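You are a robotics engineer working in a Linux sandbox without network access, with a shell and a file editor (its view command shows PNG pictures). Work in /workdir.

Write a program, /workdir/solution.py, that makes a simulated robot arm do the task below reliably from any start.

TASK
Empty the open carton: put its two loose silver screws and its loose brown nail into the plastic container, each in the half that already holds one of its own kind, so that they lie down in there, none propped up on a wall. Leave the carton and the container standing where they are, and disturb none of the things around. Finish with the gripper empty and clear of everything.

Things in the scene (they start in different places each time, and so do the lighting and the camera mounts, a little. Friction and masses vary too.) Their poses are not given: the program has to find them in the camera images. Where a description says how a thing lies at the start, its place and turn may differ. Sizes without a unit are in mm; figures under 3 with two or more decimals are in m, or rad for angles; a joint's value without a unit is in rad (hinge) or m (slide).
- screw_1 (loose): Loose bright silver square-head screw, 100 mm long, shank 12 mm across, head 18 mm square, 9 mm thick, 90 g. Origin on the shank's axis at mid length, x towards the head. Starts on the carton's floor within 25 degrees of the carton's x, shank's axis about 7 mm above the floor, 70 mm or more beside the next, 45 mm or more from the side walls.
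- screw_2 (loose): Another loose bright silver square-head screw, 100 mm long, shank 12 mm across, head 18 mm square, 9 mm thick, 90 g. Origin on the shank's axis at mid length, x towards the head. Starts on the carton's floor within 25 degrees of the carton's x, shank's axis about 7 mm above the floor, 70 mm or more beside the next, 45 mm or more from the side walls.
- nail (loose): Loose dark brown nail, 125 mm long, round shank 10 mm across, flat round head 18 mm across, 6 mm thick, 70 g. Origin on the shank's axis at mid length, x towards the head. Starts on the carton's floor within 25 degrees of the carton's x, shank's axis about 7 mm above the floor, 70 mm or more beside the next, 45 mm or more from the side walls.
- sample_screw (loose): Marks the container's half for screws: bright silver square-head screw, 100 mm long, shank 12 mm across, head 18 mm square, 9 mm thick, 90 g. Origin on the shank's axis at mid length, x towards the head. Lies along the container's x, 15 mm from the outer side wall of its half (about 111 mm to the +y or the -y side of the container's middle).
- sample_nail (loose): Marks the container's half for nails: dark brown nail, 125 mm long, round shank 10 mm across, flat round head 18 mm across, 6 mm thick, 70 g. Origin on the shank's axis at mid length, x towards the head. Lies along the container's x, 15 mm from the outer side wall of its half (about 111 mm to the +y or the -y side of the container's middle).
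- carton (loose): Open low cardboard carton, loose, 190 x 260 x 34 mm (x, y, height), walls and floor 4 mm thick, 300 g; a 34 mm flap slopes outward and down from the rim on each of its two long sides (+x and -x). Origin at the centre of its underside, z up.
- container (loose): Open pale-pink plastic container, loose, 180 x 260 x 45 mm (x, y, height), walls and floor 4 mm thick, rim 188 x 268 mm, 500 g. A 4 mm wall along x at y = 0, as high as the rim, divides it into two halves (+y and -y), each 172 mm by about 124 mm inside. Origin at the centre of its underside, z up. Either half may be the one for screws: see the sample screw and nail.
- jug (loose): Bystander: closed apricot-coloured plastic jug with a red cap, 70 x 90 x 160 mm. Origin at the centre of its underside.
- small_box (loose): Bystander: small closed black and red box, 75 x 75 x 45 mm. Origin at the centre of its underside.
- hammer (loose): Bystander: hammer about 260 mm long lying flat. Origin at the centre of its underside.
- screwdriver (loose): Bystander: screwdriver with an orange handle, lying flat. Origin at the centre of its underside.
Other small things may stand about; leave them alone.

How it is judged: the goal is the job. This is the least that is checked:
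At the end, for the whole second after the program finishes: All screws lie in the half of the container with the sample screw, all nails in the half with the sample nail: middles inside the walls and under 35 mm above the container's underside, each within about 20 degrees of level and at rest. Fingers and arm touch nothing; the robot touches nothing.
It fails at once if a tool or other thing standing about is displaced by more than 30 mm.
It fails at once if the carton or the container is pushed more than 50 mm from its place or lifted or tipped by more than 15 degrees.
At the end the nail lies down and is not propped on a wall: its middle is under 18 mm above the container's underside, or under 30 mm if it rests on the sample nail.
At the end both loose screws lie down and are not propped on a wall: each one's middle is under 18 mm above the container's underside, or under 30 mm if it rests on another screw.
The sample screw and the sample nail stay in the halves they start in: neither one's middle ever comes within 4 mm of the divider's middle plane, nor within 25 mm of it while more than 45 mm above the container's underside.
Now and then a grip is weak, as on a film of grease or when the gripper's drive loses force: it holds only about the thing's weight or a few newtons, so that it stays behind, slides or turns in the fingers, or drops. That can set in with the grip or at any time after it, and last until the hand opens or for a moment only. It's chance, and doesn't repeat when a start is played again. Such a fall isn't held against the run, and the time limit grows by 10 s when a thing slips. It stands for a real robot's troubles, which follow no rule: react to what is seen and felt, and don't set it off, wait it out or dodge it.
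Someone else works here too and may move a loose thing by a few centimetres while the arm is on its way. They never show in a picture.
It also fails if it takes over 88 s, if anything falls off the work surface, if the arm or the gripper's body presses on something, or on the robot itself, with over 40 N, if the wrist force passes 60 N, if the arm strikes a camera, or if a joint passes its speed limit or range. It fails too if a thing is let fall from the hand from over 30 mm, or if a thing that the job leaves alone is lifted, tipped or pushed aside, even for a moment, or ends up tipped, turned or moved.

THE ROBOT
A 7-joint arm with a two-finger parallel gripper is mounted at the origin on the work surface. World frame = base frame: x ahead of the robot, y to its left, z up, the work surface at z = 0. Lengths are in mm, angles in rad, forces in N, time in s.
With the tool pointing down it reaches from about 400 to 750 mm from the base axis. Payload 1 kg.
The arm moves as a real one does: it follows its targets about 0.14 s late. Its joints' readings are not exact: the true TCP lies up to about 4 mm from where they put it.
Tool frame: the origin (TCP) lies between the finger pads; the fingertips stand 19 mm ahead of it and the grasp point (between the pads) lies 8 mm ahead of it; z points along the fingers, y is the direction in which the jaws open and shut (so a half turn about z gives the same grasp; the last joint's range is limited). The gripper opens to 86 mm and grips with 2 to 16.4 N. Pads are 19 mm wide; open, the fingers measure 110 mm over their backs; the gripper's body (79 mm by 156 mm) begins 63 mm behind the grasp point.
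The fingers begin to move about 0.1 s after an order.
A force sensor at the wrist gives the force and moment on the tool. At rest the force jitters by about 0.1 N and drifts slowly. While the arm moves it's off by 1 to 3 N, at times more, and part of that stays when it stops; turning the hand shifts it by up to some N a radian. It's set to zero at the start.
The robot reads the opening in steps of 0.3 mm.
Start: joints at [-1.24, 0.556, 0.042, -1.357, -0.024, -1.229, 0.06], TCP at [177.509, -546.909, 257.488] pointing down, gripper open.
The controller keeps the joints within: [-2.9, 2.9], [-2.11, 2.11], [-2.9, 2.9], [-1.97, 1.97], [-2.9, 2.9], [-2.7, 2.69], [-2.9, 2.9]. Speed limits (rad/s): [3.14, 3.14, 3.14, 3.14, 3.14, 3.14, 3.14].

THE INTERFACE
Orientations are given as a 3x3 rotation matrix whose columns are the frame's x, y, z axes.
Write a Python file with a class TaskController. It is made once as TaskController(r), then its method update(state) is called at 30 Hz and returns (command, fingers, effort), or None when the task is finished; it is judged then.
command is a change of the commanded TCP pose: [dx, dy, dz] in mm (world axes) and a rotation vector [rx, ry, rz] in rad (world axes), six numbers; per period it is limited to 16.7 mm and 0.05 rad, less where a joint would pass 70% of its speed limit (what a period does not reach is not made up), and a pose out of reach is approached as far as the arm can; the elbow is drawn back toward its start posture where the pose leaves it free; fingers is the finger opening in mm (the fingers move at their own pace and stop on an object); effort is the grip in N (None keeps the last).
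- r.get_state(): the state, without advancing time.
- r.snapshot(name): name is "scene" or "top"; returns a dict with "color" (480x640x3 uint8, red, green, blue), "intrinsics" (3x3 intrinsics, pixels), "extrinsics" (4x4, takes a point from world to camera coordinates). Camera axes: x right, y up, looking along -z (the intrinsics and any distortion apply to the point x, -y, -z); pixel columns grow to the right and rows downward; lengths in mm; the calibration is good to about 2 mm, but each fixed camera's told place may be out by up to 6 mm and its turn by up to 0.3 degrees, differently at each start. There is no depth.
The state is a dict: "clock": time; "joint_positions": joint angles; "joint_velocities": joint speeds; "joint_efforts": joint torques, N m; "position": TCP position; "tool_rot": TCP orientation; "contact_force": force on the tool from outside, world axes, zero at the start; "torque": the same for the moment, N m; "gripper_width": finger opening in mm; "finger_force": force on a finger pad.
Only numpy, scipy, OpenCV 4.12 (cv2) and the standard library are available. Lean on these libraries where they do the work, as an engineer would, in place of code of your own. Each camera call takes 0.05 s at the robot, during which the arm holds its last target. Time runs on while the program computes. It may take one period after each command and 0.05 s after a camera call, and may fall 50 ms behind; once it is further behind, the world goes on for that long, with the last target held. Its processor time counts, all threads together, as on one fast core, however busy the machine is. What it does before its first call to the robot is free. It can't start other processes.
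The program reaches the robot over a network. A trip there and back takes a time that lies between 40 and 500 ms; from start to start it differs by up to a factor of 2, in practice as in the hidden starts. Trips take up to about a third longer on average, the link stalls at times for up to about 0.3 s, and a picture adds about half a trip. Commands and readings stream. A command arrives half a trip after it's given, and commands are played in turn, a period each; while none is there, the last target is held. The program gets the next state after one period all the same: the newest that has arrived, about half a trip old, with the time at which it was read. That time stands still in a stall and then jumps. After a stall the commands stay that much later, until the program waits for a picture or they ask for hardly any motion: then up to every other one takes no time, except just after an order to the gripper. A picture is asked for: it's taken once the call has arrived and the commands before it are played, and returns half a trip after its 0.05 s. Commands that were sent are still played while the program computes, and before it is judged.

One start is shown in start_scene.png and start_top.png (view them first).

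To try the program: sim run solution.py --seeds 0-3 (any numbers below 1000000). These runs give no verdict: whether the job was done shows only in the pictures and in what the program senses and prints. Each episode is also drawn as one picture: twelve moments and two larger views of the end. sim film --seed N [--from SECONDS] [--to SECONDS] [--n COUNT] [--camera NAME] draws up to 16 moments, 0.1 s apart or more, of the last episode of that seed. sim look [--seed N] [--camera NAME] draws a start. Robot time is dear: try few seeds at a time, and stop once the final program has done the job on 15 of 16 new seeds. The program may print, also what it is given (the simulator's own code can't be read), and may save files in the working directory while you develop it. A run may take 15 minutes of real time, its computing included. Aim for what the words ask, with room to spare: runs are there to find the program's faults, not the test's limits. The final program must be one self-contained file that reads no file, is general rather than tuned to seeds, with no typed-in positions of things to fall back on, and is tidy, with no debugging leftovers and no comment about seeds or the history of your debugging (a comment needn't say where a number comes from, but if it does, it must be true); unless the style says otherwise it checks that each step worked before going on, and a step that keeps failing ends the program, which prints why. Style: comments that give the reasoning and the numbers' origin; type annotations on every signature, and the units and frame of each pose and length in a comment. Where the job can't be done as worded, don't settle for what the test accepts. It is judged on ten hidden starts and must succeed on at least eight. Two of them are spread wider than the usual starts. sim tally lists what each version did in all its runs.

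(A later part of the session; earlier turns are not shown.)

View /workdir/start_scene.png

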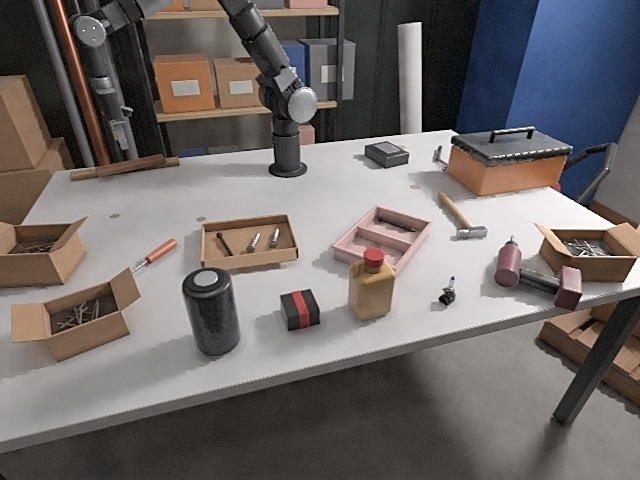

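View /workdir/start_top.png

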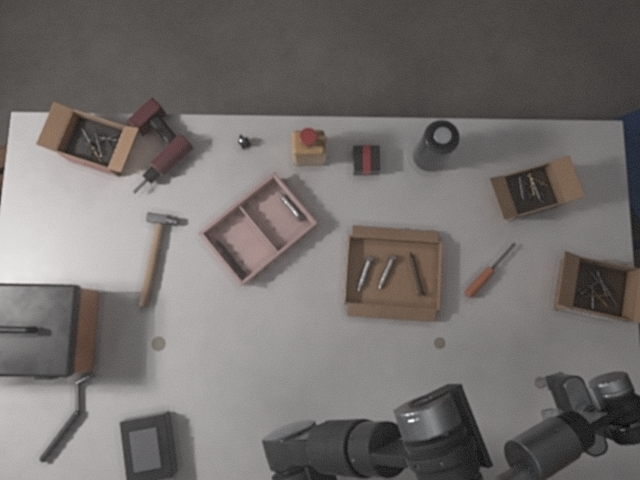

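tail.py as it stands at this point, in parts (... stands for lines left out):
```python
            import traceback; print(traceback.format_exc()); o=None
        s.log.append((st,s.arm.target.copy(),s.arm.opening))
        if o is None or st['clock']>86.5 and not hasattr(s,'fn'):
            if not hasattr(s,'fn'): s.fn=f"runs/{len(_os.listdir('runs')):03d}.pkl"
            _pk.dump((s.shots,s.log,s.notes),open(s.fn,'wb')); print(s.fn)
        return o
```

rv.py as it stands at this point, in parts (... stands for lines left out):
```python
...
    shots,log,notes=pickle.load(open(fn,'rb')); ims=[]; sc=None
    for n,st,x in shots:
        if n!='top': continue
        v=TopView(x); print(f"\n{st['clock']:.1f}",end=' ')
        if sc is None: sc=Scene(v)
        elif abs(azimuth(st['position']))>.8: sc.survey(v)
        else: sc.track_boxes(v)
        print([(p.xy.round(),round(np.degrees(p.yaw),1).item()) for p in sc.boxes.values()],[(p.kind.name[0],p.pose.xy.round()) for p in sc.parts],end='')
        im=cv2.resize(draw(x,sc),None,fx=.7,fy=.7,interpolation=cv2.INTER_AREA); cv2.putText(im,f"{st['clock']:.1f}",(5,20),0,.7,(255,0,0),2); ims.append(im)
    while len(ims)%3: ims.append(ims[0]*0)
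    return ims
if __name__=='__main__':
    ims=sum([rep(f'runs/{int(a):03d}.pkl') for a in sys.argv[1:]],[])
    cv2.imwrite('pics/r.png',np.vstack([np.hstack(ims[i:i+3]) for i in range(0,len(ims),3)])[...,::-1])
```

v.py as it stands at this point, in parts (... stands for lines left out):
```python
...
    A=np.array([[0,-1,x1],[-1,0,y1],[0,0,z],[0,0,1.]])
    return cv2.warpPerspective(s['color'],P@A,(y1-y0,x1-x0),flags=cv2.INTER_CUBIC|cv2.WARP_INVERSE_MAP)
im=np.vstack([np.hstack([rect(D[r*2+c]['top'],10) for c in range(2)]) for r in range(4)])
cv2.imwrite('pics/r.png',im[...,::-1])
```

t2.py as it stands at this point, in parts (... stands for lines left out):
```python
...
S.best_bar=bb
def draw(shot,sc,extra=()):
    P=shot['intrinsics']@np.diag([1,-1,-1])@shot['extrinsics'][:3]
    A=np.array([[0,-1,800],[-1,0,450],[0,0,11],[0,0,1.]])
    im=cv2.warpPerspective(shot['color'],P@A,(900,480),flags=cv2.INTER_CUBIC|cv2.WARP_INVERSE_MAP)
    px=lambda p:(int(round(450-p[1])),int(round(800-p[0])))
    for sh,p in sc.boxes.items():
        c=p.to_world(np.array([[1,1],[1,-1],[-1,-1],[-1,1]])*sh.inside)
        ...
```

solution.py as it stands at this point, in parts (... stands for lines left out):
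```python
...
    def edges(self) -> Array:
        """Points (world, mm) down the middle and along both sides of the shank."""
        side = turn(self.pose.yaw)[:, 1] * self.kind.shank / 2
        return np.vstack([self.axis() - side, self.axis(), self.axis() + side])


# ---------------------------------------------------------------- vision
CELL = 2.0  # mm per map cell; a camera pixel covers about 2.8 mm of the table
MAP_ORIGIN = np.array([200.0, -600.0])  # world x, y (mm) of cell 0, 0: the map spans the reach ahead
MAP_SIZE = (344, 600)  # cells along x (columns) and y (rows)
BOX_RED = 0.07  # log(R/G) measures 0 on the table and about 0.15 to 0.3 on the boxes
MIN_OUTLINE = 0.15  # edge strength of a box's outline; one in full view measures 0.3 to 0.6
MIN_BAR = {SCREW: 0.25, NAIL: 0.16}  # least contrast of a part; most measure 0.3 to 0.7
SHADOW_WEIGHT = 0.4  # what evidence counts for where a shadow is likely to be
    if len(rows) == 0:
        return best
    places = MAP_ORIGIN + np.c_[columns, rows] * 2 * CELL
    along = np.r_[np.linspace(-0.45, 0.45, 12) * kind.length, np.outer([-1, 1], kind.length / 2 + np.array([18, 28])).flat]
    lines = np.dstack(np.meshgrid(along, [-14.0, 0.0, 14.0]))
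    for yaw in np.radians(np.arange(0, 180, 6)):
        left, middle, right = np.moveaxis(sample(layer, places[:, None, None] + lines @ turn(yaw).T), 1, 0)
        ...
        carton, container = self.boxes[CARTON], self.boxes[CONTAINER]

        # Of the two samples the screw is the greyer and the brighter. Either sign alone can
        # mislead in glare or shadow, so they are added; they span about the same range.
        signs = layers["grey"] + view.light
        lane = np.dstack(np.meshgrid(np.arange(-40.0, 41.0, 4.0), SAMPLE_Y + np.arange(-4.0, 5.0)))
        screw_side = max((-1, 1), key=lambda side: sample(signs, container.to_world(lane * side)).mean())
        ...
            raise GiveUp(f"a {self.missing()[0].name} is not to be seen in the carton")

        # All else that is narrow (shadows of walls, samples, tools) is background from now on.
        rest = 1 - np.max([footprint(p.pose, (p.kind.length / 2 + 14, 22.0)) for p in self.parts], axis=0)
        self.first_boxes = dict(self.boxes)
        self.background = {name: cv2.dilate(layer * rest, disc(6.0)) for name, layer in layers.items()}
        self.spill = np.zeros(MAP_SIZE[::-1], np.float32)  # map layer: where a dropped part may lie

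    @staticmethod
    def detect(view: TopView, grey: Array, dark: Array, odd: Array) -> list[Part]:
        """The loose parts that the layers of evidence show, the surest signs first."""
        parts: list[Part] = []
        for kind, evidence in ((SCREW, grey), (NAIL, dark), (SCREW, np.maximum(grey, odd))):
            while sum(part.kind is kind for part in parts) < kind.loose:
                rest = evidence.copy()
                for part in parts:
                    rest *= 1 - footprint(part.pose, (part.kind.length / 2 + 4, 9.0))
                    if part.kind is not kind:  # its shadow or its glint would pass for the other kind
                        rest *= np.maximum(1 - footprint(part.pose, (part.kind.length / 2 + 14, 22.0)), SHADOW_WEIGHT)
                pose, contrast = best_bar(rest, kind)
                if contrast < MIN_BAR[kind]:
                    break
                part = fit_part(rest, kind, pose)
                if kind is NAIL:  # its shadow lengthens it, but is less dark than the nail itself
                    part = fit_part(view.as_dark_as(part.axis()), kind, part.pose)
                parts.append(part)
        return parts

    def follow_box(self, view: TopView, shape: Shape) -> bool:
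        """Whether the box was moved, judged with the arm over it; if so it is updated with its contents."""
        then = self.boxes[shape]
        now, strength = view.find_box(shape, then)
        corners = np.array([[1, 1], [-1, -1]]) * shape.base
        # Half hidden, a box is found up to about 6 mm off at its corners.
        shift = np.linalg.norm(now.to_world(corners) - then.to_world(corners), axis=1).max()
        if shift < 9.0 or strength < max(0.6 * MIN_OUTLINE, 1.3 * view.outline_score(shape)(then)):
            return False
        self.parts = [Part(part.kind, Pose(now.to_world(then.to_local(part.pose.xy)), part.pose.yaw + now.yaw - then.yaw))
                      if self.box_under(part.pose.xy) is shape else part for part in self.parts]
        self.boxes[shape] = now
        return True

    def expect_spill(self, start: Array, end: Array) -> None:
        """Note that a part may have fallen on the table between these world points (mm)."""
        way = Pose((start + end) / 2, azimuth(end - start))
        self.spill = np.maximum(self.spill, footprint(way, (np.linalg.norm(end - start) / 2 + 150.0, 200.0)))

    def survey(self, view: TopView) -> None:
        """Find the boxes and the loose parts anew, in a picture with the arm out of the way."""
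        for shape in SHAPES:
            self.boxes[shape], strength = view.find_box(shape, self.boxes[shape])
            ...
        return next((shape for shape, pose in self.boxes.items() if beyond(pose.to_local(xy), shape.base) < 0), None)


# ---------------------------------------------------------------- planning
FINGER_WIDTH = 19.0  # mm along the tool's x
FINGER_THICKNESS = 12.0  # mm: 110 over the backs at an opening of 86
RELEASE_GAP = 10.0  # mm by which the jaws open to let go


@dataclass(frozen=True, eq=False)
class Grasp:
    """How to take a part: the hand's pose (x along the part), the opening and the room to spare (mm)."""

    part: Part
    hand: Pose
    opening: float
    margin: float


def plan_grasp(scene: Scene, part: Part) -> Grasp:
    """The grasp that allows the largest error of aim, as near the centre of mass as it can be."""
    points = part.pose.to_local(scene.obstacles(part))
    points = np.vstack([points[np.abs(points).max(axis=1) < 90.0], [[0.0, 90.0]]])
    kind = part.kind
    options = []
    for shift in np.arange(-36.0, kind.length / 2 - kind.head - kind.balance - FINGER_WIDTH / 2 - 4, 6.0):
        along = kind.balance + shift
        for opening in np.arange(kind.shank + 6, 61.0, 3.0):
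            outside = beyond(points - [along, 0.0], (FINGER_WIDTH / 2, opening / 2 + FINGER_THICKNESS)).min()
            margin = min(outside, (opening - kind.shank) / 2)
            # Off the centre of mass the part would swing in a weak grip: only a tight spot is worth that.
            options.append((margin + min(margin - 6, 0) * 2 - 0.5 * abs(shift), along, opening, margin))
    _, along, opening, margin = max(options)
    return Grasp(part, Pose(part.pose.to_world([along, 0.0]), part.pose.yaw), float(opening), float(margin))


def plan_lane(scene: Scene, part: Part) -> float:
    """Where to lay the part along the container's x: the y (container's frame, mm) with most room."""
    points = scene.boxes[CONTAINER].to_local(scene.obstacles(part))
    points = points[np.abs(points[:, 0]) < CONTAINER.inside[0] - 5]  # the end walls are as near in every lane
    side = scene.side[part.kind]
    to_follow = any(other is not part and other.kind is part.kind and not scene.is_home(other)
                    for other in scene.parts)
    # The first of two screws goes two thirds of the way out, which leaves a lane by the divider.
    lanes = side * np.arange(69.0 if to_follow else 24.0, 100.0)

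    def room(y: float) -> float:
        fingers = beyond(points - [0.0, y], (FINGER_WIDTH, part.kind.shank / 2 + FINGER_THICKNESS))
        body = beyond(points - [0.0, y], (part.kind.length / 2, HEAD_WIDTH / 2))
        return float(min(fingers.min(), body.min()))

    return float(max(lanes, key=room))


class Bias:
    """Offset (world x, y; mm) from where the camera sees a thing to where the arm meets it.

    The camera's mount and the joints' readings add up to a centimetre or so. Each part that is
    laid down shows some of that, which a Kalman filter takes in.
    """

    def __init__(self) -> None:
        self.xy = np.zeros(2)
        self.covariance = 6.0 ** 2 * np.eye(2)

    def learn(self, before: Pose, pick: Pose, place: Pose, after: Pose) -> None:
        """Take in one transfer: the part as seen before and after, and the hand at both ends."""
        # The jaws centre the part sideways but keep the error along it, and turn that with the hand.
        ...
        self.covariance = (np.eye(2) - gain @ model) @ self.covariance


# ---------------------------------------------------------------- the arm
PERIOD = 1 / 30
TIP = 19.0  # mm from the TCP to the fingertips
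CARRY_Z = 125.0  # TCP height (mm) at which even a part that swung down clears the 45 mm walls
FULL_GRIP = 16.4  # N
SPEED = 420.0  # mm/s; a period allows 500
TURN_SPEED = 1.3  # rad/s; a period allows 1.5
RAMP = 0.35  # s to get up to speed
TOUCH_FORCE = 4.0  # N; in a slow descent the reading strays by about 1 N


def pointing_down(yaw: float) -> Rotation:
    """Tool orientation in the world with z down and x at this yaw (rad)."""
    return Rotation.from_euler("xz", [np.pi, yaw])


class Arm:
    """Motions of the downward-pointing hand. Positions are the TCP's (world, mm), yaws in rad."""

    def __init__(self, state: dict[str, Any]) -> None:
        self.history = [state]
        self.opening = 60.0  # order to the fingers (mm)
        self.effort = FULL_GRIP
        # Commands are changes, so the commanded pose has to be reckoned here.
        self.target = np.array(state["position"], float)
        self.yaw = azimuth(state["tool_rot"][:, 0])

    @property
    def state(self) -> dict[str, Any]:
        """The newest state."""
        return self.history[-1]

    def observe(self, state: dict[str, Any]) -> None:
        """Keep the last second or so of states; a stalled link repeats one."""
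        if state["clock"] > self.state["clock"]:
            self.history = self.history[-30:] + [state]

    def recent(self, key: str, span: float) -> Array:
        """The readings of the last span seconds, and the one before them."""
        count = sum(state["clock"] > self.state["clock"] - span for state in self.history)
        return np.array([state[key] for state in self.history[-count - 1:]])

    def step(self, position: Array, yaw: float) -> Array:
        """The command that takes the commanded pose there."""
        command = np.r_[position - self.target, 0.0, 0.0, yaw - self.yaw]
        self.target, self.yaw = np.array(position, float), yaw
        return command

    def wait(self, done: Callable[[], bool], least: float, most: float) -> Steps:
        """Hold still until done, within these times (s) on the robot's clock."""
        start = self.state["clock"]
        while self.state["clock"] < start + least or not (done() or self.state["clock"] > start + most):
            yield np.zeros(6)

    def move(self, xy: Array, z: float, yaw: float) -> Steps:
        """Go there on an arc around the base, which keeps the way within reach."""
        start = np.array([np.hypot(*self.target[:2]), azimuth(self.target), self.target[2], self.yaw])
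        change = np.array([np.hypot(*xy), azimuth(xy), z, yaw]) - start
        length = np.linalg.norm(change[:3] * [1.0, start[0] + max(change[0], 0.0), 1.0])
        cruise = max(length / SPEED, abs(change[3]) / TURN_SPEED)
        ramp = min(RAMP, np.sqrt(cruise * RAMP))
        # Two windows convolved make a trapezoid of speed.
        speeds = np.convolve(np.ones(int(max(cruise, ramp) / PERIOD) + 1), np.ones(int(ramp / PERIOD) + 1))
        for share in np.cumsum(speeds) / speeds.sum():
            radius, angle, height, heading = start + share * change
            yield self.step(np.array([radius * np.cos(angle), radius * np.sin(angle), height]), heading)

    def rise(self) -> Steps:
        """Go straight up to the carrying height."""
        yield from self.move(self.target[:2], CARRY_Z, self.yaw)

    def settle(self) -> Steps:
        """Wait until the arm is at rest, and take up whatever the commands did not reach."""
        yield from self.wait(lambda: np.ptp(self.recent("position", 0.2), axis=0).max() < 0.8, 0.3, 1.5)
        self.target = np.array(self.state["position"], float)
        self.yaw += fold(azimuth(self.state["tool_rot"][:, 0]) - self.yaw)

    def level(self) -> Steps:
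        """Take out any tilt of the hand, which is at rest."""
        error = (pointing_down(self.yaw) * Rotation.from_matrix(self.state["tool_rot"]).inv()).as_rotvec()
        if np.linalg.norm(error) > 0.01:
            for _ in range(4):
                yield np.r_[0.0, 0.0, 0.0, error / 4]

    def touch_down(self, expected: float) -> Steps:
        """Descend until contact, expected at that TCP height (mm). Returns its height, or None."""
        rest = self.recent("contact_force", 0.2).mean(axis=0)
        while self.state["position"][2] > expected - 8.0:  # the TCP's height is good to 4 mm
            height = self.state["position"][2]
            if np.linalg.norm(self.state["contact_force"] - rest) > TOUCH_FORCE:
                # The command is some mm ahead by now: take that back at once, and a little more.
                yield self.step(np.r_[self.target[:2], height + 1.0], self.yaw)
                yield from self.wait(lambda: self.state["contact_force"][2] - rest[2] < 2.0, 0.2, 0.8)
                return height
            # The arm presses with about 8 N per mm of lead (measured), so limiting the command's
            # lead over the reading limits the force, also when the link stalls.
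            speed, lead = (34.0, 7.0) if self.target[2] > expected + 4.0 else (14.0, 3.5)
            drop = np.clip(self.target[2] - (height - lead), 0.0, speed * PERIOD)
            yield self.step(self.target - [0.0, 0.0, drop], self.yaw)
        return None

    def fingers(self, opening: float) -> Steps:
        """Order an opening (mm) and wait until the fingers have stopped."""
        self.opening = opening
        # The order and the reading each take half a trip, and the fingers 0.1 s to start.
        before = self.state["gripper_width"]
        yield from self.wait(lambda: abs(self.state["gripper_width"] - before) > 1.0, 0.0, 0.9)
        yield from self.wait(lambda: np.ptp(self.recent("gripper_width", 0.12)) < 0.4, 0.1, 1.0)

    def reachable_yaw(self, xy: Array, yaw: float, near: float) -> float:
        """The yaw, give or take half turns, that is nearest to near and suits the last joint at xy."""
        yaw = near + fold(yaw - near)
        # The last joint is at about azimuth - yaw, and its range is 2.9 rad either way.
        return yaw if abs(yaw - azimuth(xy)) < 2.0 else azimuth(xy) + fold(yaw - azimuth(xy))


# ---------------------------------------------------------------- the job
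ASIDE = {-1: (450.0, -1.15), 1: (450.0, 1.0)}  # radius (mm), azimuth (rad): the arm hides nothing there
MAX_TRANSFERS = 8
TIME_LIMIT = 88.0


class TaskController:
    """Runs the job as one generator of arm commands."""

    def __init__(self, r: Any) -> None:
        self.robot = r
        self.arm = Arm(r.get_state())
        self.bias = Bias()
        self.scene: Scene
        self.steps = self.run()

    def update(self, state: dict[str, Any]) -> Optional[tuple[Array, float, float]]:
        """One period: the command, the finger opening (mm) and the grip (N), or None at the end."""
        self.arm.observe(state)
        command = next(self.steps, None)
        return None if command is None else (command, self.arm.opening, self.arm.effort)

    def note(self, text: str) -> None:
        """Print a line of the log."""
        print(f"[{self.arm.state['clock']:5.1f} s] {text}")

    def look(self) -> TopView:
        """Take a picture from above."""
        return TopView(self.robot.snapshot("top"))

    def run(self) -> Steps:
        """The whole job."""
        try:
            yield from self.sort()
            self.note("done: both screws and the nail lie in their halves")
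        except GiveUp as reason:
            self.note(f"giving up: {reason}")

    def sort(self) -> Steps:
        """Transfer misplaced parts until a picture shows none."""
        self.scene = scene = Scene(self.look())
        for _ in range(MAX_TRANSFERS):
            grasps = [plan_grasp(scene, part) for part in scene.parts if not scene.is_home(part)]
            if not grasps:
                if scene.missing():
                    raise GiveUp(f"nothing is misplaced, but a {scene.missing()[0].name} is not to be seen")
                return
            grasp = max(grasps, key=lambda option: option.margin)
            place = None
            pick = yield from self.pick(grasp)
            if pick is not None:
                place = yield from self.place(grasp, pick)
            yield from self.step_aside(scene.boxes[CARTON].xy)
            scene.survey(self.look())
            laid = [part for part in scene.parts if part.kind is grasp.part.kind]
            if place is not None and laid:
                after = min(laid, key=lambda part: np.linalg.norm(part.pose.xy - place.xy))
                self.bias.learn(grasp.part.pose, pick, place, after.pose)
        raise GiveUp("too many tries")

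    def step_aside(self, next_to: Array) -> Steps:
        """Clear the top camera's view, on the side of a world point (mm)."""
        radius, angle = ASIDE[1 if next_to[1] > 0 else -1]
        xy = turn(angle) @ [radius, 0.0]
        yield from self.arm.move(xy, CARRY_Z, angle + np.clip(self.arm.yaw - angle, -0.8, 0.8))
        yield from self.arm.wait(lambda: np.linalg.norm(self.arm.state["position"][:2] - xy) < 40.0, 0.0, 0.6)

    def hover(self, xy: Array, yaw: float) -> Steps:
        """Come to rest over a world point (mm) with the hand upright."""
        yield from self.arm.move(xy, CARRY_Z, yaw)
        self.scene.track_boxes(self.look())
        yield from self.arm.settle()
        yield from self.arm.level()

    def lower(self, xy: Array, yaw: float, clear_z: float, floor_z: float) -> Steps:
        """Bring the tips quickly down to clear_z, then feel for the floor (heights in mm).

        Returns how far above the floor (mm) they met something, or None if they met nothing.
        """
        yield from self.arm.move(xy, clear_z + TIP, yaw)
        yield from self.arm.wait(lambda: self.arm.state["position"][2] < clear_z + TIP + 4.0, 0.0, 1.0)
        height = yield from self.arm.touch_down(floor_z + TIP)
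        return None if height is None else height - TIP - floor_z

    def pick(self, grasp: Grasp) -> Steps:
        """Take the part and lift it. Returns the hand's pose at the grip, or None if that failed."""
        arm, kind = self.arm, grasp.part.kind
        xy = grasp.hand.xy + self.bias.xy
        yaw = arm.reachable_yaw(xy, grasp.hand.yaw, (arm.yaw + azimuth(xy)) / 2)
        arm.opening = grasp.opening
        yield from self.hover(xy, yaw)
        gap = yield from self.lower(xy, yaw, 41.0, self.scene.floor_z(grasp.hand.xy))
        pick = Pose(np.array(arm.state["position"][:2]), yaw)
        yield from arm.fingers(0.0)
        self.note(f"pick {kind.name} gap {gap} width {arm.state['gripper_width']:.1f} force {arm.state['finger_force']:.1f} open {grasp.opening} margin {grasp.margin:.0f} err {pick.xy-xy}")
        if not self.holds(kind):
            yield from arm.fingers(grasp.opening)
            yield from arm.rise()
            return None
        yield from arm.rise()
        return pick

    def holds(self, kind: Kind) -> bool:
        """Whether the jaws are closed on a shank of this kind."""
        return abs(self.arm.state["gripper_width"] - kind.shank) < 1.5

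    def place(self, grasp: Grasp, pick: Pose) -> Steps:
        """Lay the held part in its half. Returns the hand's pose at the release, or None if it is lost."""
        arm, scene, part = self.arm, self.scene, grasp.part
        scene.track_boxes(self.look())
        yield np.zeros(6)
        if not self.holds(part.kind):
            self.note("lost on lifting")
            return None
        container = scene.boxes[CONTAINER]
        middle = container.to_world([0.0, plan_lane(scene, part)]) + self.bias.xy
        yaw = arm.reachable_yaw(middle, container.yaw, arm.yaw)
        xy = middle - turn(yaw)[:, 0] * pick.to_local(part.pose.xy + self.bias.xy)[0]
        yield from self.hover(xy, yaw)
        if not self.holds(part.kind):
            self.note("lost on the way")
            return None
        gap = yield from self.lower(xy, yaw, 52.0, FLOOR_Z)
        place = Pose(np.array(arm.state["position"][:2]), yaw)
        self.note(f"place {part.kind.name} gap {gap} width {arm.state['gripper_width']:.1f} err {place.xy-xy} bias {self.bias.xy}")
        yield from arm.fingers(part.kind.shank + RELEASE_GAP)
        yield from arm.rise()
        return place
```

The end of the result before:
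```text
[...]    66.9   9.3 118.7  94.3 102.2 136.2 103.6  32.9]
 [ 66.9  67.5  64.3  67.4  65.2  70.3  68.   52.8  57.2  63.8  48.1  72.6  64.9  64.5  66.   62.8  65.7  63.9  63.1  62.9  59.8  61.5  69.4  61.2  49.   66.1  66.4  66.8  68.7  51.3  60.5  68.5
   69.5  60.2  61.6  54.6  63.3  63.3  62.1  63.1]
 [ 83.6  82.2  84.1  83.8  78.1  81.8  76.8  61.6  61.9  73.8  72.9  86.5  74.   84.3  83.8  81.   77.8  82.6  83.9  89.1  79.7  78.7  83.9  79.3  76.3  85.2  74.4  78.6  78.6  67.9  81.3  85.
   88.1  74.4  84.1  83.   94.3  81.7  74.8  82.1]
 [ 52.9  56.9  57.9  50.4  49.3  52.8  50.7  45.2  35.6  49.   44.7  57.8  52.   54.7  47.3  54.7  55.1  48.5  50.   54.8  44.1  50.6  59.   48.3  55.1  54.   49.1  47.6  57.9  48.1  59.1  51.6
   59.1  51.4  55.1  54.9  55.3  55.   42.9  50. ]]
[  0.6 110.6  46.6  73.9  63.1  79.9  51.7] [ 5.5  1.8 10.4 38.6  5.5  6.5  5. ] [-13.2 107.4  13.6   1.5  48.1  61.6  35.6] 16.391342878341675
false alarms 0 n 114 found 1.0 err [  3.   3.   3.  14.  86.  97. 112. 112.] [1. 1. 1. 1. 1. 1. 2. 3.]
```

```bash
cd /workdir; python3 - <<'E'
exec(open('ed.py').read())
rep("MIN_OUTLINE = 0.15  # edge strength of a box's outline; one in full view measures 0.3 to 0.6","MIN_OUTLINE = 0.25  # least edge strength of a box; one in full view measures 0.45 to 0.95")
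rep('''so they are added; they span about the same range.
        signs = layers["grey"] + view.light''','''so they are added.
        signs = 2 * layers["grey"] + view.light''')
rep('''    along = np.r_[np.linspace(-0.45, 0.45, 12) * kind.length, np.outer([-1, 1], kind.length / 2 + np.array([18, 28])).flat]
''','''    past = kind.length / 2 + np.array([18.0, 28.0])
    along = np.r_[np.linspace(-0.45, 0.45, 12) * kind.length, -past, past]
''')
between("    def detect(","    def expect_spill",'''    def detect(view: TopView, grey: Array, dark: Array, odd: Array) -> list[Part]:
        """The loose parts that the layers of evidence show."""
        in_boxes, nail, anywhere = (SCREW, grey), (NAIL, dark), (SCREW, np.maximum(grey, odd))

        def search(order: list[tuple[Kind, Array]]) -> tuple[list[Part], list[float]]:
            parts: list[Part] = []
            contrasts: list[float] = []
            for kind, evidence in order:
                while sum(part.kind is kind for part in parts) < kind.loose:
                    rest = evidence.copy()
                    for part in parts:
                        rest *= 1 - part.footprint(4.0)
                        if part.kind is not kind:  # its shadow or its glint would pass for the other kind
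                            rest *= np.maximum(1 - part.footprint(16.0), SHADOW_WEIGHT)
                    pose, contrast = best_bar(rest, kind)
                    if contrast < MIN_BAR[kind]:
                        break
                    part = fit_part(rest, kind, pose)
                    if kind is NAIL:  # its shadow lengthens it, but is less dark than the nail itself
                        part = fit_part(view.as_dark_as(part.axis()), kind, part.pose)
                    parts.append(part)
                    contrasts.append(contrast)
            return parts, contrasts

        # The screws show best, so they go first. But with one of them lost, a glinting nail
        # may be taken for it: if the result is poor, let the nail go first.
        results = [search([in_boxes, nail, anywhere])]
        if len(results[0][0]) < SCREW.loose + NAIL.loose or min(results[0][1]) < 0.25:
            results.append(search([nail, anywhere]))
        return max(results, key=lambda result: sum(result[1]))[0]

    def has_moved(self, view: TopView, shape: Shape) -> bool:
        """Whether the box has left its place; the arm may hide half of it."""
        then = self.boxes[shape]
        now, strength = view.find_box(shape, then)
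        corners = np.array([[1, 1], [-1, -1]]) * shape.base
        shift = np.linalg.norm(now.to_world(corners) - then.to_world(corners), axis=1).max()
        return bool(shift > 8.0 and strength > 1.3 * view.outline_score(shape)(then))

''')
rep("np.max([footprint(p.pose, (p.kind.length / 2 + 14, 22.0)) for p in self.parts], axis=0)","np.max([part.footprint(16.0) for part in self.parts], axis=0)")
rep('''self.axis() + side])
''','''self.axis() + side])

    def footprint(self, border: float) -> Array:
        """Map layer that is 1 on the shank and a border (mm) around it."""
        return footprint(self.pose, (self.kind.length / 2 + border, self.kind.shank / 2 + border))
''')
between("# ---------------------------------------------------------------- planning","class Bias",'''# ---------------------------------------------------------------- planning
FINGER_WIDTH = 19.0  # mm along the tool's x
FINGER_THICKNESS = 9.0  # mm; the task gives 12 over the backs, but pictures show about 7 near the tips
RELEASE_GAP = 9.0  # mm by which the jaws open to let go


@dataclass(frozen=True, eq=False)
class Grasp:
    """How to take a part."""

    part: Part
    hand: Pose  # x along the part
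    opening: float  # mm
    margin: float  # mm by which the aim may be off; negative if a finger will land on something
    on_wall: bool  # the part crosses a wall, so it lies higher than the floor


def plan_grasp(scene: Scene, part: Part) -> Grasp:
    """The grasp that allows the largest error of aim, as near the centre of mass as it can be."""
    kind = part.kind
    points = part.pose.to_local(scene.obstacles(part))
    points = np.vstack([points[np.abs(points).max(axis=1) < 90.0], [[0.0, 90.0]]])
    options = []
    # The pads stay off the point and 6 mm short of the head.
    for along in np.arange(kind.balance - 36.0, kind.length / 2 - kind.head - FINGER_WIDTH / 2 - 6.0, 6.0):
        for opening in np.arange(kind.shank + 6.0, 61.0, 3.0):
            outside = beyond(points - [along, 0.0], (FINGER_WIDTH / 2, opening / 2 + FINGER_THICKNESS)).min()
            margin = min(outside, (opening - kind.shank) / 2)
            # Off its centre of mass a part swings in a weak grip: only a tight spot is worth that.
            worth = margin + 3 * min(margin - 6.0, 0.0) - 0.5 * abs(along - kind.balance)
            options.append((worth, float(along), float(opening), float(margin)))
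    _, along, opening, margin = max(options)
    on_wall = bool(beyond(part.pose.to_local(scene.walls()), (kind.length / 2 - 4.0, 2.0)).min() < 0)
    return Grasp(part, Pose(part.pose.to_world([along, 0.0]), part.pose.yaw), opening, margin, on_wall)


def plan_drag(scene: Scene, part: Part) -> tuple[Array, Array]:
    """For a part too near something to be grasped: where to press on it (world, mm), and which way to pull."""
    points = part.pose.to_local(scene.obstacles(part))
    beside = points[np.abs(points[:, 0]) < FINGER_WIDTH, 1]
    nearest = beside[np.abs(beside).argmin()]
    away = -np.sign(nearest) * turn(part.pose.yaw)[:, 1]
    # The shut tips are about 14 mm thick: 4 mm off the axis they still cover the shank's crest.
    return part.pose.xy + away * np.clip(14.0 - abs(nearest), 0.0, 4.0), away


def plan_lane(scene: Scene, part: Part) -> float:
    """Where to lay the part along the container's x: the y (container's frame, mm) with most room."""
    points = scene.boxes[CONTAINER].to_local(scene.obstacles(part))
    points = points[np.abs(points[:, 0]) < CONTAINER.inside[0] - 5]  # the end walls are as near in every lane
    others_home = sum(other is not part and other.kind is part.kind and scene.is_home(other) for other in scene.parts)
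    # The first of two screws takes the outermost lane with 20 mm to spare, and leaves 15 for the second.
    enough = 20.0 if part.kind.loose - others_home > 1 else np.inf

    def room(y: float) -> float:
        fingers = beyond(points - [0.0, y], (FINGER_WIDTH, part.kind.shank / 2 + FINGER_THICKNESS))
        body = beyond(points - [0.0, y], (part.kind.length / 2, HEAD_WIDTH / 2))
        return float(min(fingers.min(), body.min(), enough))

    return float(max(scene.side[part.kind] * np.arange(95.0, 24.0, -1.0), key=room))


''')
between("# ---------------------------------------------------------------- the arm",None,'''# ---------------------------------------------------------------- the arm
PERIOD = 1 / 30  # s
START_TCP = (177.509, -546.909, 257.488)  # commanded at the start (world, mm); the first readings sag from it
TIP = 19.0  # mm from the TCP to the fingertips
SENSOR = 190.0  # mm from the fingertips up to the point that moments refer to (measured on the table)
CARRY_Z = 125.0  # TCP height (mm): the hand's body clears the jug, and a drooping part the walls
FULL_GRIP = 16.4  # N
LIGHT_GRIP = 5.0  # N: holds a part, but lets it turn level against the floor
SPEED = 420.0  # mm/s; a period allows 500
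TURN_SPEED = 1.3  # rad/s; a period allows 1.5
RAMP = 0.35  # s to get up to speed
TOUCH_FORCE = 4.0  # N; in a slow descent the reading strays by about 1 N
TOUCH_MOMENT = 160.0  # N mm; in a slow descent the reading strays by about 50


@dataclass(frozen=True, eq=False)
class Contact:
    """What a descent met."""

    gap: float  # fingertips' height above the floor (mm); the arm's own error makes the floor -4 to 4
    lever: Array  # where it pressed, from the hand's axis (tool x and sideways as Pose has them, mm)


class Arm:
    """Motions of the downward-pointing hand. Positions are the TCP's (world, mm), yaws in rad."""

    def __init__(self, state: dict[str, Any]) -> None:
        self.history = [state]
        self.opening = 60.0  # order to the fingers (mm)
        self.effort = FULL_GRIP
        # Commands are changes, so the commanded pose has to be reckoned here.
        self.target = np.array(START_TCP)
        self.yaw = azimuth(state["tool_rot"][:, 0])

    @property
    def state(self) -> dict[str, Any]:
        """The newest state."""
        return self.history[-1]

    @property
    def hand(self) -> Pose:
        """Where the hand is, seen from above."""
        return Pose(np.array(self.state["position"][:2]), self.yaw)

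    def observe(self, state: dict[str, Any]) -> None:
        """Keep the last second or so of states; a stalled link repeats one."""
        if state["clock"] > self.state["clock"]:
            self.history = self.history[-30:] + [state]

    def recent(self, key: str, span: float) -> Array:
        """The readings of the last span seconds, and the one before them."""
        count = sum(state["clock"] > self.state["clock"] - span for state in self.history)
        return np.array([state[key] for state in self.history[-count - 1:]])

    def wrench(self) -> Array:
        """Force (N) and moment (N mm) on the tool, in world axes."""
        return np.r_[self.state["contact_force"], 1000 * np.asarray(self.state["torque"])]

    def step(self, position: Array, yaw: float) -> Array:
        """The command that takes the commanded pose there."""
        command = np.r_[position - self.target, 0.0, 0.0, yaw - self.yaw]
        self.target, self.yaw = np.array(position, float), yaw
        return command

    def wait(self, done: Callable[[], bool], least: float, most: float) -> Steps:
        """Hold still until done, within these times (s) on the robot's clock."""
        start = self.state["clock"]
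        while self.state["clock"] < start + least or not (done() or self.state["clock"] > start + most):
            yield np.zeros(6)

    def move(self, xy: Array, z: float, yaw: float) -> Steps:
        """Go there on an arc around the base, which keeps the way within reach."""
        start = np.array([np.hypot(*self.target[:2]), azimuth(self.target), self.target[2], self.yaw])
        change = np.array([np.hypot(*xy), azimuth(xy), z, yaw]) - start
        length = np.linalg.norm(change[:3] * [1.0, start[0] + max(change[0], 0.0), 1.0])
        cruise = max(length / SPEED, abs(change[3]) / TURN_SPEED)
        ramp = min(RAMP, np.sqrt(cruise * RAMP))
        # Two windows convolved make a trapezoid of speed.
        speeds = np.convolve(np.ones(int(max(cruise, ramp) / PERIOD) + 1), np.ones(int(ramp / PERIOD) + 1))
        for share in np.cumsum(speeds) / speeds.sum():
            radius, angle, height, heading = start + share * change
            yield self.step(np.array([radius * np.cos(angle), radius * np.sin(angle), height]), heading)

    def rise(self) -> Steps:
        """Go straight up to the carrying height."""
        yield from self.move(self.target[:2], CARRY_Z, self.yaw)

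    def settle(self) -> Steps:
        """Wait for the arm to arrive. Returns whether it did; if not, the reckoning restarts from where it is."""

        def arrived() -> bool:
            return bool(np.linalg.norm(self.recent("position", 0.1) - self.target, axis=1).max() < 3.0)

        yield from self.wait(lambda: arrived() or np.ptp(self.recent("position", 0.3), axis=0).max() < 0.5, 0.1, 2.0)
        if arrived():
            return True
        # The controller cuts commands short near the limits of reach and joint speed.
        self.target = np.array(self.state["position"], float)
        self.yaw += fold(azimuth(self.state["tool_rot"][:, 0]) - self.yaw)
        tilt = Rotation.from_euler("xz", [np.pi, self.yaw]) * Rotation.from_matrix(self.state["tool_rot"]).inv()
        for _ in range(4):
            yield np.r_[0.0, 0.0, 0.0, tilt.as_rotvec() / 4]
        return False

    def touch_down(self, xy: Array, clear_z: float, floor_z: float, wary: bool = False) -> Steps:
        """Bring the tips to clear_z over xy, then feel for the floor (mm). Returns the Contact.

        If wary, a moment at the height of the rim counts too: a held part whose end meets a wall
        turns in the jaws before the force tells.
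        """
        free = [self.wrench()]
        yield from self.move(xy, clear_z + TIP, self.yaw)
        yield from self.wait(lambda: np.linalg.norm(self.state["position"] - self.target) < 4.0, 0.0, 0.8)
        free += [self.wrench()] * 2 if self.wrench()[2] - free[0][2] < TOUCH_FORCE else []
        while True:
            height = self.state["position"][2]
            gap = height - TIP - floor_z
            load = self.wrench() - np.median(free, axis=0)
            if load[2] > TOUCH_FORCE or np.linalg.norm(load[:2]) > 1.5 * TOUCH_FORCE:
                break
            if wary and gap > RIM_Z - 14.0 and load[2] > 1.0 and np.linalg.norm(load[3:5]) > TOUCH_MOMENT:
                break
            if gap < -10.0 or len(free) > 300:
                raise GiveUp("the fingers find no floor where the picture shows one")
            free.append(self.wrench())
            # The arm presses with about 8 N per mm (measured), so limiting how far the command
            # leads the reading limits the force, also when the link stalls.
            speed, lead = (34.0, 7.0) if self.target[2] > floor_z + TIP + 4.0 else (14.0, 3.5)
            drop = np.clip(self.target[2] - (height - lead), 0.0, speed * PERIOD)
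            yield self.step(self.target - [0.0, 0.0, drop], self.yaw)

        # Take the command's lead back at once, and 1 mm more; the load still grows for a moment.
        yield self.step(np.r_[self.target[:2], height + 1.0], self.yaw)
        loads = [load]
        for _ in range(5):
            loads.append(self.wrench() - np.median(free, axis=0))
            yield np.zeros(6)
        force, moment = np.split(np.mean(loads, axis=0), 2)
        lever = np.array([-moment[1] - SENSOR * force[0], moment[0] - SENSOR * force[1]]) / max(force[2], 1.0)
        return Contact(float(gap), lever @ turn(self.yaw))

    def drag(self, direction: Array, distance: float) -> Steps:
        """Slide the tips that far (mm) along a world direction, keeping about 6 N on what they touch."""
        yield from self.wait(lambda: np.ptp(self.recent("contact_force", 0.2)[:, 2]) < 0.8, 0.3, 1.0)
        rest, top = self.wrench()[2], self.target[2]
        count = int(distance / (25.0 * PERIOD))
        for index in range(-10, count):  # the first periods only build up the force
            # A low gain, because the arm answers some 0.3 s late.
            z = np.clip(self.target[2] + 0.03 * (self.wrench()[2] - rest - 6.0), top - 4.0, top + 4.0)
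            yield self.step(np.r_[self.target[:2] + direction * (distance / count) * (index >= 0), z], self.yaw)

    def fingers(self, opening: float) -> Steps:
        """Order an opening (mm) and wait until the fingers have stopped."""
        self.opening = opening
        before = self.state["gripper_width"]
        # The order and the reading each take half a trip, and the fingers 0.1 s to start.
        yield from self.wait(lambda: abs(self.state["gripper_width"] - before) > 1.0, 0.0, 0.9)
        yield from self.wait(lambda: np.ptp(self.recent("gripper_width", 0.12)) < 0.4, 0.1, 1.0)


def suitable_yaw(xy: Array, yaw: float, near: float) -> float:
    """The yaw (rad), give or take half turns, nearest to near that suits the last joint over xy (world, mm)."""
    yaw = near + fold(yaw - near)
    # The last joint is at about azimuth - yaw and has 2.9 rad either way; the elbow's swing takes some.
    return yaw if abs(yaw - azimuth(xy)) < 2.0 else azimuth(xy) + fold(yaw - azimuth(xy))


# ---------------------------------------------------------------- the job
ASIDE_RADIUS = 450.0  # mm from the base
ASIDE_AZIMUTH = {-1: -1.22, 1: 1.08}  # rad, by the sign of y; the elbow leans to +y, so -y needs more
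ON_FLOOR = 7.0  # mm: a contact with a smaller gap is the floor
MAX_TRIES = 9  # three parts, and six more tries for whatever goes wrong
TRANSFER_TIME = 18.0  # s for one part, looking included (measured 15 to 18)
TIME_LIMIT = 88.0  # s


class TaskController:
    """Runs the job as one generator of arm commands."""

    def __init__(self, r: Any) -> None:
        self.robot = r
        self.arm = Arm(r.get_state())
        self.bias = Bias()
        self.scene: Scene
        self.steps = self.run()

    def update(self, state: dict[str, Any]) -> Optional[tuple[Array, float, float]]:
        """One period: the command, the finger opening (mm) and the grip (N), or None at the end."""
        self.arm.observe(state)
        command = next(self.steps, None)
        return None if command is None else (command, self.arm.opening, self.arm.effort)

    def note(self, text: str) -> None:
        """Print a line of the log."""
        print(f"[{self.arm.state['clock']:5.1f} s] {text}")

    def look(self) -> TopView:
        """Take a picture from above."""
        return TopView(self.robot.snapshot("top"))

    def run(self) -> Steps:
        """The whole job."""
        try:
            self.scene = Scene(self.look())
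            yield from self.sort()
        except GiveUp as reason:
            self.note(f"giving up: {reason}")
            yield from self.arm.rise()

    def sort(self) -> Steps:
        """Transfer misplaced parts until a picture shows none."""
        scene = self.scene
        for tries in range(MAX_TRIES + 1):
            # A part that only may be propped is laid again as long as there is time for that.
            strict = self.arm.state["clock"] < TIME_LIMIT - TRANSFER_TIME
            grasps = [plan_grasp(scene, part) for part in scene.parts if not scene.is_home(part, strict)]
            if not grasps and not scene.missing():
                self.note("done: both screws and the nail lie in their halves")
                return
            if tries == MAX_TRIES:
                raise GiveUp(f"not finished after {MAX_TRIES} tries")
            if not grasps:
                yield from self.search()
                continue

            # What lies askew in the container is in the way of the rest. Else the roomiest grasp
            # goes first, since the aim improves with each part that is laid down.
            grasp = max(grasps, key=lambda g: (scene.box_under(g.hand.xy) is CONTAINER, g.margin))
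            part = grasp.part
            pick = place = None
            if grasp.margin < 1.5 and not grasp.on_wall:
                yield from self.pull_free(part)
            else:
                pick = yield from self.pick(grasp)
            if pick is not None:
                place = yield from self.place(part, pick)
            last = place is not None and len(grasps) == 1
            if last and self.arm.state["clock"] > TIME_LIMIT - 6.0:
                self.note("the last part is laid down; there is no time to look at it")
                return

            more_in_carton = place is not None and not last
            yield from self.survey(scene.boxes[CARTON].xy if more_in_carton else self.arm.target)
            laid = [other.pose for other in scene.parts if other.kind is part.kind]
            if place is not None and laid and not grasp.on_wall:
                self.bias.learn(part.pose, pick, place, min(laid, key=lambda pose: np.linalg.norm(pose.xy - place.xy)))

    def survey(self, near: Array) -> Steps:
        """Clear the top camera's view, on the side of a world point (mm), and find everything anew."""
        arm, angle = self.arm, ASIDE_AZIMUTH[1 if near[1] > 0 else -1]
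        xy = turn(angle) @ [ASIDE_RADIUS, 0.0]
        yield from arm.move(xy, CARRY_Z, angle + np.clip(arm.yaw - angle, -1.6, 1.6))
        yield from arm.wait(lambda: np.linalg.norm(arm.state["position"][:2] - xy) < 50.0, 0.0, 0.6)
        self.scene.survey(self.look())

    def search(self) -> Steps:
        """Look once more for a part that is not to be seen, with the arm and its shadow on the other side."""
        if self.arm.state["clock"] < TIME_LIMIT - TRANSFER_TIME:
            yield from self.survey(-self.arm.target)
        if self.scene.missing() and all(self.scene.is_home(part) for part in self.scene.parts):
            raise GiveUp(f"nothing is seen out of place, but a {self.scene.missing()[0].name} is not to be seen")

    def hover(self, xy: Array, yaw: float, box: Optional[Shape]) -> Steps:
        """Come to rest over a world point (mm). Returns whether the box there is still in its place."""
        yield from self.arm.move(xy, CARRY_Z, yaw)
        view = self.look()
        if box is not None and self.scene.has_moved(view, box):
            self.note(f"the {box.name} was moved")
            return False
        if not (yield from self.arm.settle()):
            yield from self.arm.move(xy, CARRY_Z, yaw)
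            yield from self.arm.settle()
        return True

    def pull_free(self, part: Part) -> Steps:
        """Press on a part that lies too near a wall or another part, and pull it clear."""
        arm = self.arm
        self.note(f"no room for the fingers beside the {part.kind.name}; pulling it clear")
        spot, away = plan_drag(self.scene, part)
        box, xy = self.scene.box_under(spot), spot + self.bias.xy
        arm.opening = 0.0
        if not (yield from self.hover(xy, suitable_yaw(xy, part.pose.yaw, arm.yaw), box)):
            return
        floor_z, clear_z = FLOOR_Z if box else 0.0, RIM_Z + 7.0
        for _ in range(3):
            contact = yield from arm.touch_down(xy, clear_z, floor_z)
            if contact.gap < HEAD_WIDTH + 6.0:
                if contact.gap > ON_FLOOR:
                    yield from arm.drag(away, 28.0)
                break
            xy, clear_z = xy + 3.0 * away, floor_z + contact.gap + 4.0  # that was the wall
        yield from arm.rise()

    def pick(self, grasp: Grasp) -> Steps:
        """Take the part and lift it. Returns the hand's pose at the grip, or None if that failed."""
        arm, kind = self.arm, grasp.part.kind
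        box, xy = self.scene.box_under(grasp.hand.xy), grasp.hand.xy + self.bias.xy
        arm.opening, arm.effort = grasp.opening, FULL_GRIP
        if not (yield from self.hover(xy, suitable_yaw(xy, grasp.hand.yaw, (arm.yaw + azimuth(xy)) / 2), box)):
            return None
        floor_z = FLOOR_Z if box else 0.0
        # The quick part of the descent ends 7 mm above the highest thing that can be there.
        clear_z = (CARTON.outline_z[1] if box is CARTON else RIM_Z) + HEAD_WIDTH * grasp.on_wall + 7.0
        for _ in range(3):
            contact = yield from arm.touch_down(xy, clear_z, floor_z)
            if contact.gap < ON_FLOOR or grasp.on_wall:
                break
            # One finger stands on the part, and has to pass it, or on a wall, and has to leave it.
            self.note(f"a finger met something {contact.gap:.0f} mm above the floor")
            sidestep = 7.0 if contact.gap < HEAD_WIDTH + 6.0 else -4.0
            xy = xy + turn(arm.yaw) @ [0.0, sidestep * np.sign(contact.lever[1])]
            clear_z = floor_z + contact.gap + 5.0
            yield from arm.move(arm.target[:2], clear_z + TIP, arm.yaw)
        else:
            yield from arm.rise()
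            return None

        yield from arm.fingers(0.0)
        hand, width = arm.hand, arm.state["gripper_width"]
        # A shank reads 0.6 mm under its size. Anything else is air, a head, a wall or two things.
        held = abs(width - (kind.shank - 0.6)) < (2.0 if grasp.on_wall else 1.1)
        if not held:
            self.note(f"the jaws closed to {width:.1f} mm, which is no {kind.name}")
            yield from arm.fingers(grasp.opening)
        yield from arm.rise()
        return hand if held else None

    def is_lost(self, part: Part) -> bool:
        """Whether the jaws have lost the part; if so, the table along the way is searched from now on."""
        if self.arm.state["gripper_width"] > part.kind.shank / 2:
            return False
        self.note(f"the {part.kind.name} slipped out")
        self.scene.expect_spill(part.pose.xy, self.arm.target[:2])
        return True

    def place(self, part: Part, pick: Pose) -> Steps:
        """Lay the part, gripped at that pose, in its half. Returns the hand's pose at the release, if in order."""
        arm, scene = self.arm, self.scene
        yield from arm.wait(lambda: arm.state["position"][2] > CARRY_Z - 35.0, 0.0, 0.8)
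        overhang = pick.to_local(part.pose.xy + self.bias.xy)[0]  # the part's middle along the tool's x (mm)
        for _ in range(3):
            if self.is_lost(part):
                return None
            container = scene.boxes[CONTAINER]
            middle = container.to_world([0.0, plan_lane(scene, part)]) + self.bias.xy
            yaw = suitable_yaw(middle, container.yaw, arm.yaw)
            xy = middle - overhang * turn(yaw)[:, 0]
            if (yield from self.hover(xy, yaw, CONTAINER)):
                break
            yield from self.survey(arm.target)
        else:
            raise GiveUp("the container does not stay in its place")

        clear_z = RIM_Z + 9.0
        for tries in range(4):
            if self.is_lost(part):
                yield from arm.rise()
                return None
            contact = yield from arm.touch_down(xy, clear_z, FLOOR_Z, wary=tries < 2)
            if contact.gap < ON_FLOOR + 2.0:  # the head may touch a little before the tips
                break
            # An end or a finger is on a wall or another part, or the part has tilted in the jaws
            # and stands on one end. Stepping away from the contact helps in each case.
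            self.note(f"the {part.kind.name} or a finger met something {contact.gap:.0f} mm above the floor")
            lengthwise = abs(contact.lever[0]) > abs(contact.lever[1])
            xy = xy - turn(yaw) @ (np.sign(contact.lever) * ([14.0, 0.0] if lengthwise else [0.0, 6.0]))
            clear_z = FLOOR_Z + contact.gap + 5.0
            if contact.gap < RIM_Z - 14.0 or tries > 0:
                arm.effort = LIGHT_GRIP
            if tries < 3:
                yield from arm.move(arm.target[:2], clear_z + TIP, yaw)

        hand, lost = arm.hand, self.is_lost(part)
        if not lost:
            yield from arm.fingers(part.kind.shank + RELEASE_GAP)
            self.note(f"laid the {part.kind.name} down")
        yield from arm.rise()
        return None if lost else hand
''')
save()
E
cat > tail.py <<'E'

# ---- development wrapper
import pickle as _pk, os as _os
np.set_printoptions(precision=1,suppress=True)
_Base=TaskController
class _R:
    def __init__(s,r,c): s.r=r; s.c=c
    def get_state(s): return s.r.get_state()
    def snapshot(s,n):
        x=s.r.snapshot(n); s.c.shots.append((n,s.r.get_state(),x)); return x
_td=Arm.touch_down
def _td2(s,*a,**k):
    c=yield from _td(s,*a,**k); print(f"      touch gap {c.gap:.1f} lever {c.lever} w {s.state['gripper_width']:.1f}"); return c
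Arm.touch_down=_td2
_st=Arm.settle
def _st2(s):
    t=s.target.copy(); ok=yield from _st(s)
    if not ok: print('      resync',s.target-t)
    return ok
Arm.settle=_st2
class TaskController(_Base):
    def __init__(s,r):
        s.shots=[]; s.log=[]; s.notes=[]; super().__init__(_R(r,s))
    def note(s,t): s.notes.append(t); super().note(t)
    def pick(s,g):
        print(f"      pick {g.part.kind.name} at {g.hand.xy} open {g.opening} margin {g.margin:.0f} wall {g.on_wall} bias {s.bias.xy}")
        return (yield from super().pick(g))
    def hack(s,o): return o
    def update(s,st):
        try: o=s.hack(super().update(st))
        except Exception:
            import traceback; print(traceback.format_exc()); o=None
        s.log.append((st,s.arm.target.copy(),s.arm.opening))
        if o is None or st['clock']>86.5 and not hasattr(s,'fn'):
            if not hasattr(s,'fn'): s.fn=f"runs/{len(_os.listdir('runs')):03d}.pkl"
            _pk.dump((s.shots,s.log,s.notes),open(s.fn,'wb')); print(s.fn)
        return o
E
cat > rv.py <<'E'
# replay a run's survey pictures
import sys,pickle
from t2 import *
def rep(fn):
    shots,log,notes=pickle.load(open(fn,'rb')); ims=[]; sc=None
    for n,st,x in shots:
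        if n!='top' or abs(azimuth(st['position']))<.9: continue
        v=TopView(x); print(f"\n{st['clock']:.1f}",end=' ')
        if sc is None:
            sc=Scene(v)
            if any('slipped' in n for n in notes): sc.expect_spill(sc.boxes[CARTON].xy,sc.boxes[CONTAINER].xy)
        else: sc.survey(v)
        print(*[f"{p.xy.round()}{np.degrees(p.yaw):.0f}" for p in sc.boxes.values()],*[f"{p.kind.name[0]}{p.pose.xy.round()}" for p in sc.parts],end='')
        im=cv2.resize(draw(x,sc),None,fx=.55,fy=.55,interpolation=cv2.INTER_AREA); cv2.putText(im,f"{fn[5:8]} {st['clock']:.1f}",(5,20),0,.7,(255,0,0),2); ims.append(im)
    while len(ims)%4: ims.append(ims[0]*0)
    return ims
if __name__=='__main__':
    ims=sum([rep(f'runs/{int(a):03d}.pkl') for a in sys.argv[1:]],[])
    cv2.imwrite('pics/r.png',np.vstack([np.hstack(ims[i:i+4]) for i in range(0,len(ims),4)])[...,::-1])
E
sed -i 's/800\],\[-1,0,450/770],[-1,0,450/; s/int(round(800-p\[0\]))/int(round(770-p[0]))/' t2.py
cat solution.py tail.py > dev.py; sim run dev.py --seeds 101,111,115,123
```

```text
seed 101: ran (49.4 s, 0.82 s of it while the program computed)
  peaks (forces smoothed over 0.04 s; joint_speed as a share of its limit): {'wrist_N': 16.68, 'joint_speed': 0.56}
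  printed:
          pick screw at [ 467.7 -246.5] open 60.0 margin 24 wall False bias [0. 0.]
          touch gap 1.8 lever [ 0.3 38.5] w 60.0
    [  6.0 s] the screw slipped out
          pick screw at [ 465.6 -245.8] open 60.0 margin 24 wall False bias [0. 0.]
          touch gap 1.9 lever [-6.2 43.9] w 60.0
          touch gap 1.7 lever [1.7 5.8] w 11.4
    [ 18.3 s] laid the screw down
          pick screw at [ 389.2 -273.2] open 45.0 margin 16 wall False bias [-0.2 -0.4]
          touch gap 1.4 lever [-0.1 15.5] w 45.0
          touch gap 1.7 lever [2.1 7.4] w 11.4
    [ 32.3 s] laid the screw down
          pick nail at [ 356.1 -314.9] open 40.0 margin 15 wall False bias [ 0.1 -0.5]
          touch gap 1.4 lever [-1.9 15.6] w 39.9
          touch gap 1.9 lever [5.5 0. ] w 9.3
    [ 45.9 s] laid the nail down
    [ 47.7 s] done: both screws and the nail lie in their halves
    runs/008.pkl
seed 111: ran (46.97 s, 0.68 s of it while the program computed)
  peaks (forces smoothed over 0.04 s; joint_speed as a share of its limit): {'wrist_N': 16.42, 'joint_speed': 0.6}
  printed:
          pick nail at [428.5  50.3] open 58.0 margin 24 wall False bias [0. 0.]
          touch gap 1.3 lever [ -2.5 -28.7] w 57.9
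          touch gap 2.7 lever [20.8  1.5] w 9.3
    [ 13.2 s] laid the nail down
          pick screw at [513.3  55.9] open 45.0 margin 16 wall False bias [1.7 8.7]
          touch gap 1.8 lever [ -7.2 -26.8] w 45.0
          touch gap 2.1 lever [ 1.3 -1.7] w 11.4
    [ 28.2 s] laid the screw down
          pick screw at [568.8  50. ] open 48.0 margin 18 wall False bias [2.2 7.9]
          touch gap 2.1 lever [ -2.1 -19. ] w 48.0
          touch gap 2.2 lever [-8.5 11.1] w 11.4
    [ 43.3 s] laid the screw down
    [ 45.3 s] done: both screws and the nail lie in their halves
    runs/007.pkl
seed 115: ran (42.04 s, 0.67 s of it while the program computed)
  peaks (forces smoothed over 0.04 s; joint_speed as a share of its limit): {'wrist_N': 16.19, 'joint_speed': 0.33}
  printed:
          pick nail at [ 437.6 -225.9] open 52.0 margin 21 wall False bias [0. 0.]
          touch gap 1.6 lever [-5.5 29.9] w 51.9
          touch gap 2.0 lever [4.  5.6] w 9.3
    [ 11.2 s] laid the nail down
          pick screw at [ 386.9 -296.3] open 48.0 margin 18 wall False bias [2.9 5.3]
          touch gap 1.5 lever [ 0.6 18.1] w 48.0
          touch gap 1.6 lever [-1.2  4.3] w 11.4
    [ 24.9 s] laid the screw down
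          pick screw at [ 375.6 -354.8] open 48.0 margin 18 wall False bias [1.4 2.5]
          touch gap 1.6 lever [ 1.3 -7.7] w 48.0
          touch gap 1.8 lever [4.5 5.4] w 11.4
    [ 38.5 s] laid the screw down
    [ 40.4 s] done: both screws and the nail lie in their halves
    runs/006.pkl
seed 123: ran (43.91 s, 0.72 s of it while the program computed)
  peaks (forces smoothed over 0.04 s; joint_speed as a share of its limit): {'wrist_N': 18.56, 'joint_speed': 0.43}
  printed:
          pick screw at [ 462.1 -192.5] open 60.0 margin 24 wall False bias [0. 0.]
          touch gap 1.6 lever [-0.8 32.6] w 60.0
          touch gap 1.7 lever [ 3.4 -0.4] w 11.4
    [ 11.7 s] laid the screw down
          pick screw at [ 509.7 -126.9] open 36.0 margin 12 wall False bias [-2.2 -6. ]
          touch gap 1.6 lever [-4.2 17.2] w 36.0
          touch gap 1.6 lever [5.7 2.3] w 11.4
    [ 26.0 s] laid the screw down
          pick nail at [510.9 -81.1] open 52.0 margin 21 wall False bias [-2.7 -6.3]
          touch gap 1.6 lever [-6.6 11.5] w 51.9
          touch gap 1.5 lever [-3.2  2.4] w 9.3
    [ 40.7 s] laid the nail down
    [ 42.2 s] done: both screws and the nail lie in their halves
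    runs/005.pkl
seed 101 drawn, picture: /workdir/pics/film_51_101.png
seed 111 drawn, picture: /workdir/pics/film_51_111.png
seed 115 drawn, picture: /workdir/pics/film_51_115.png
seed 123 drawn, picture: /workdir/pics/film_51_123.png
4 run
```

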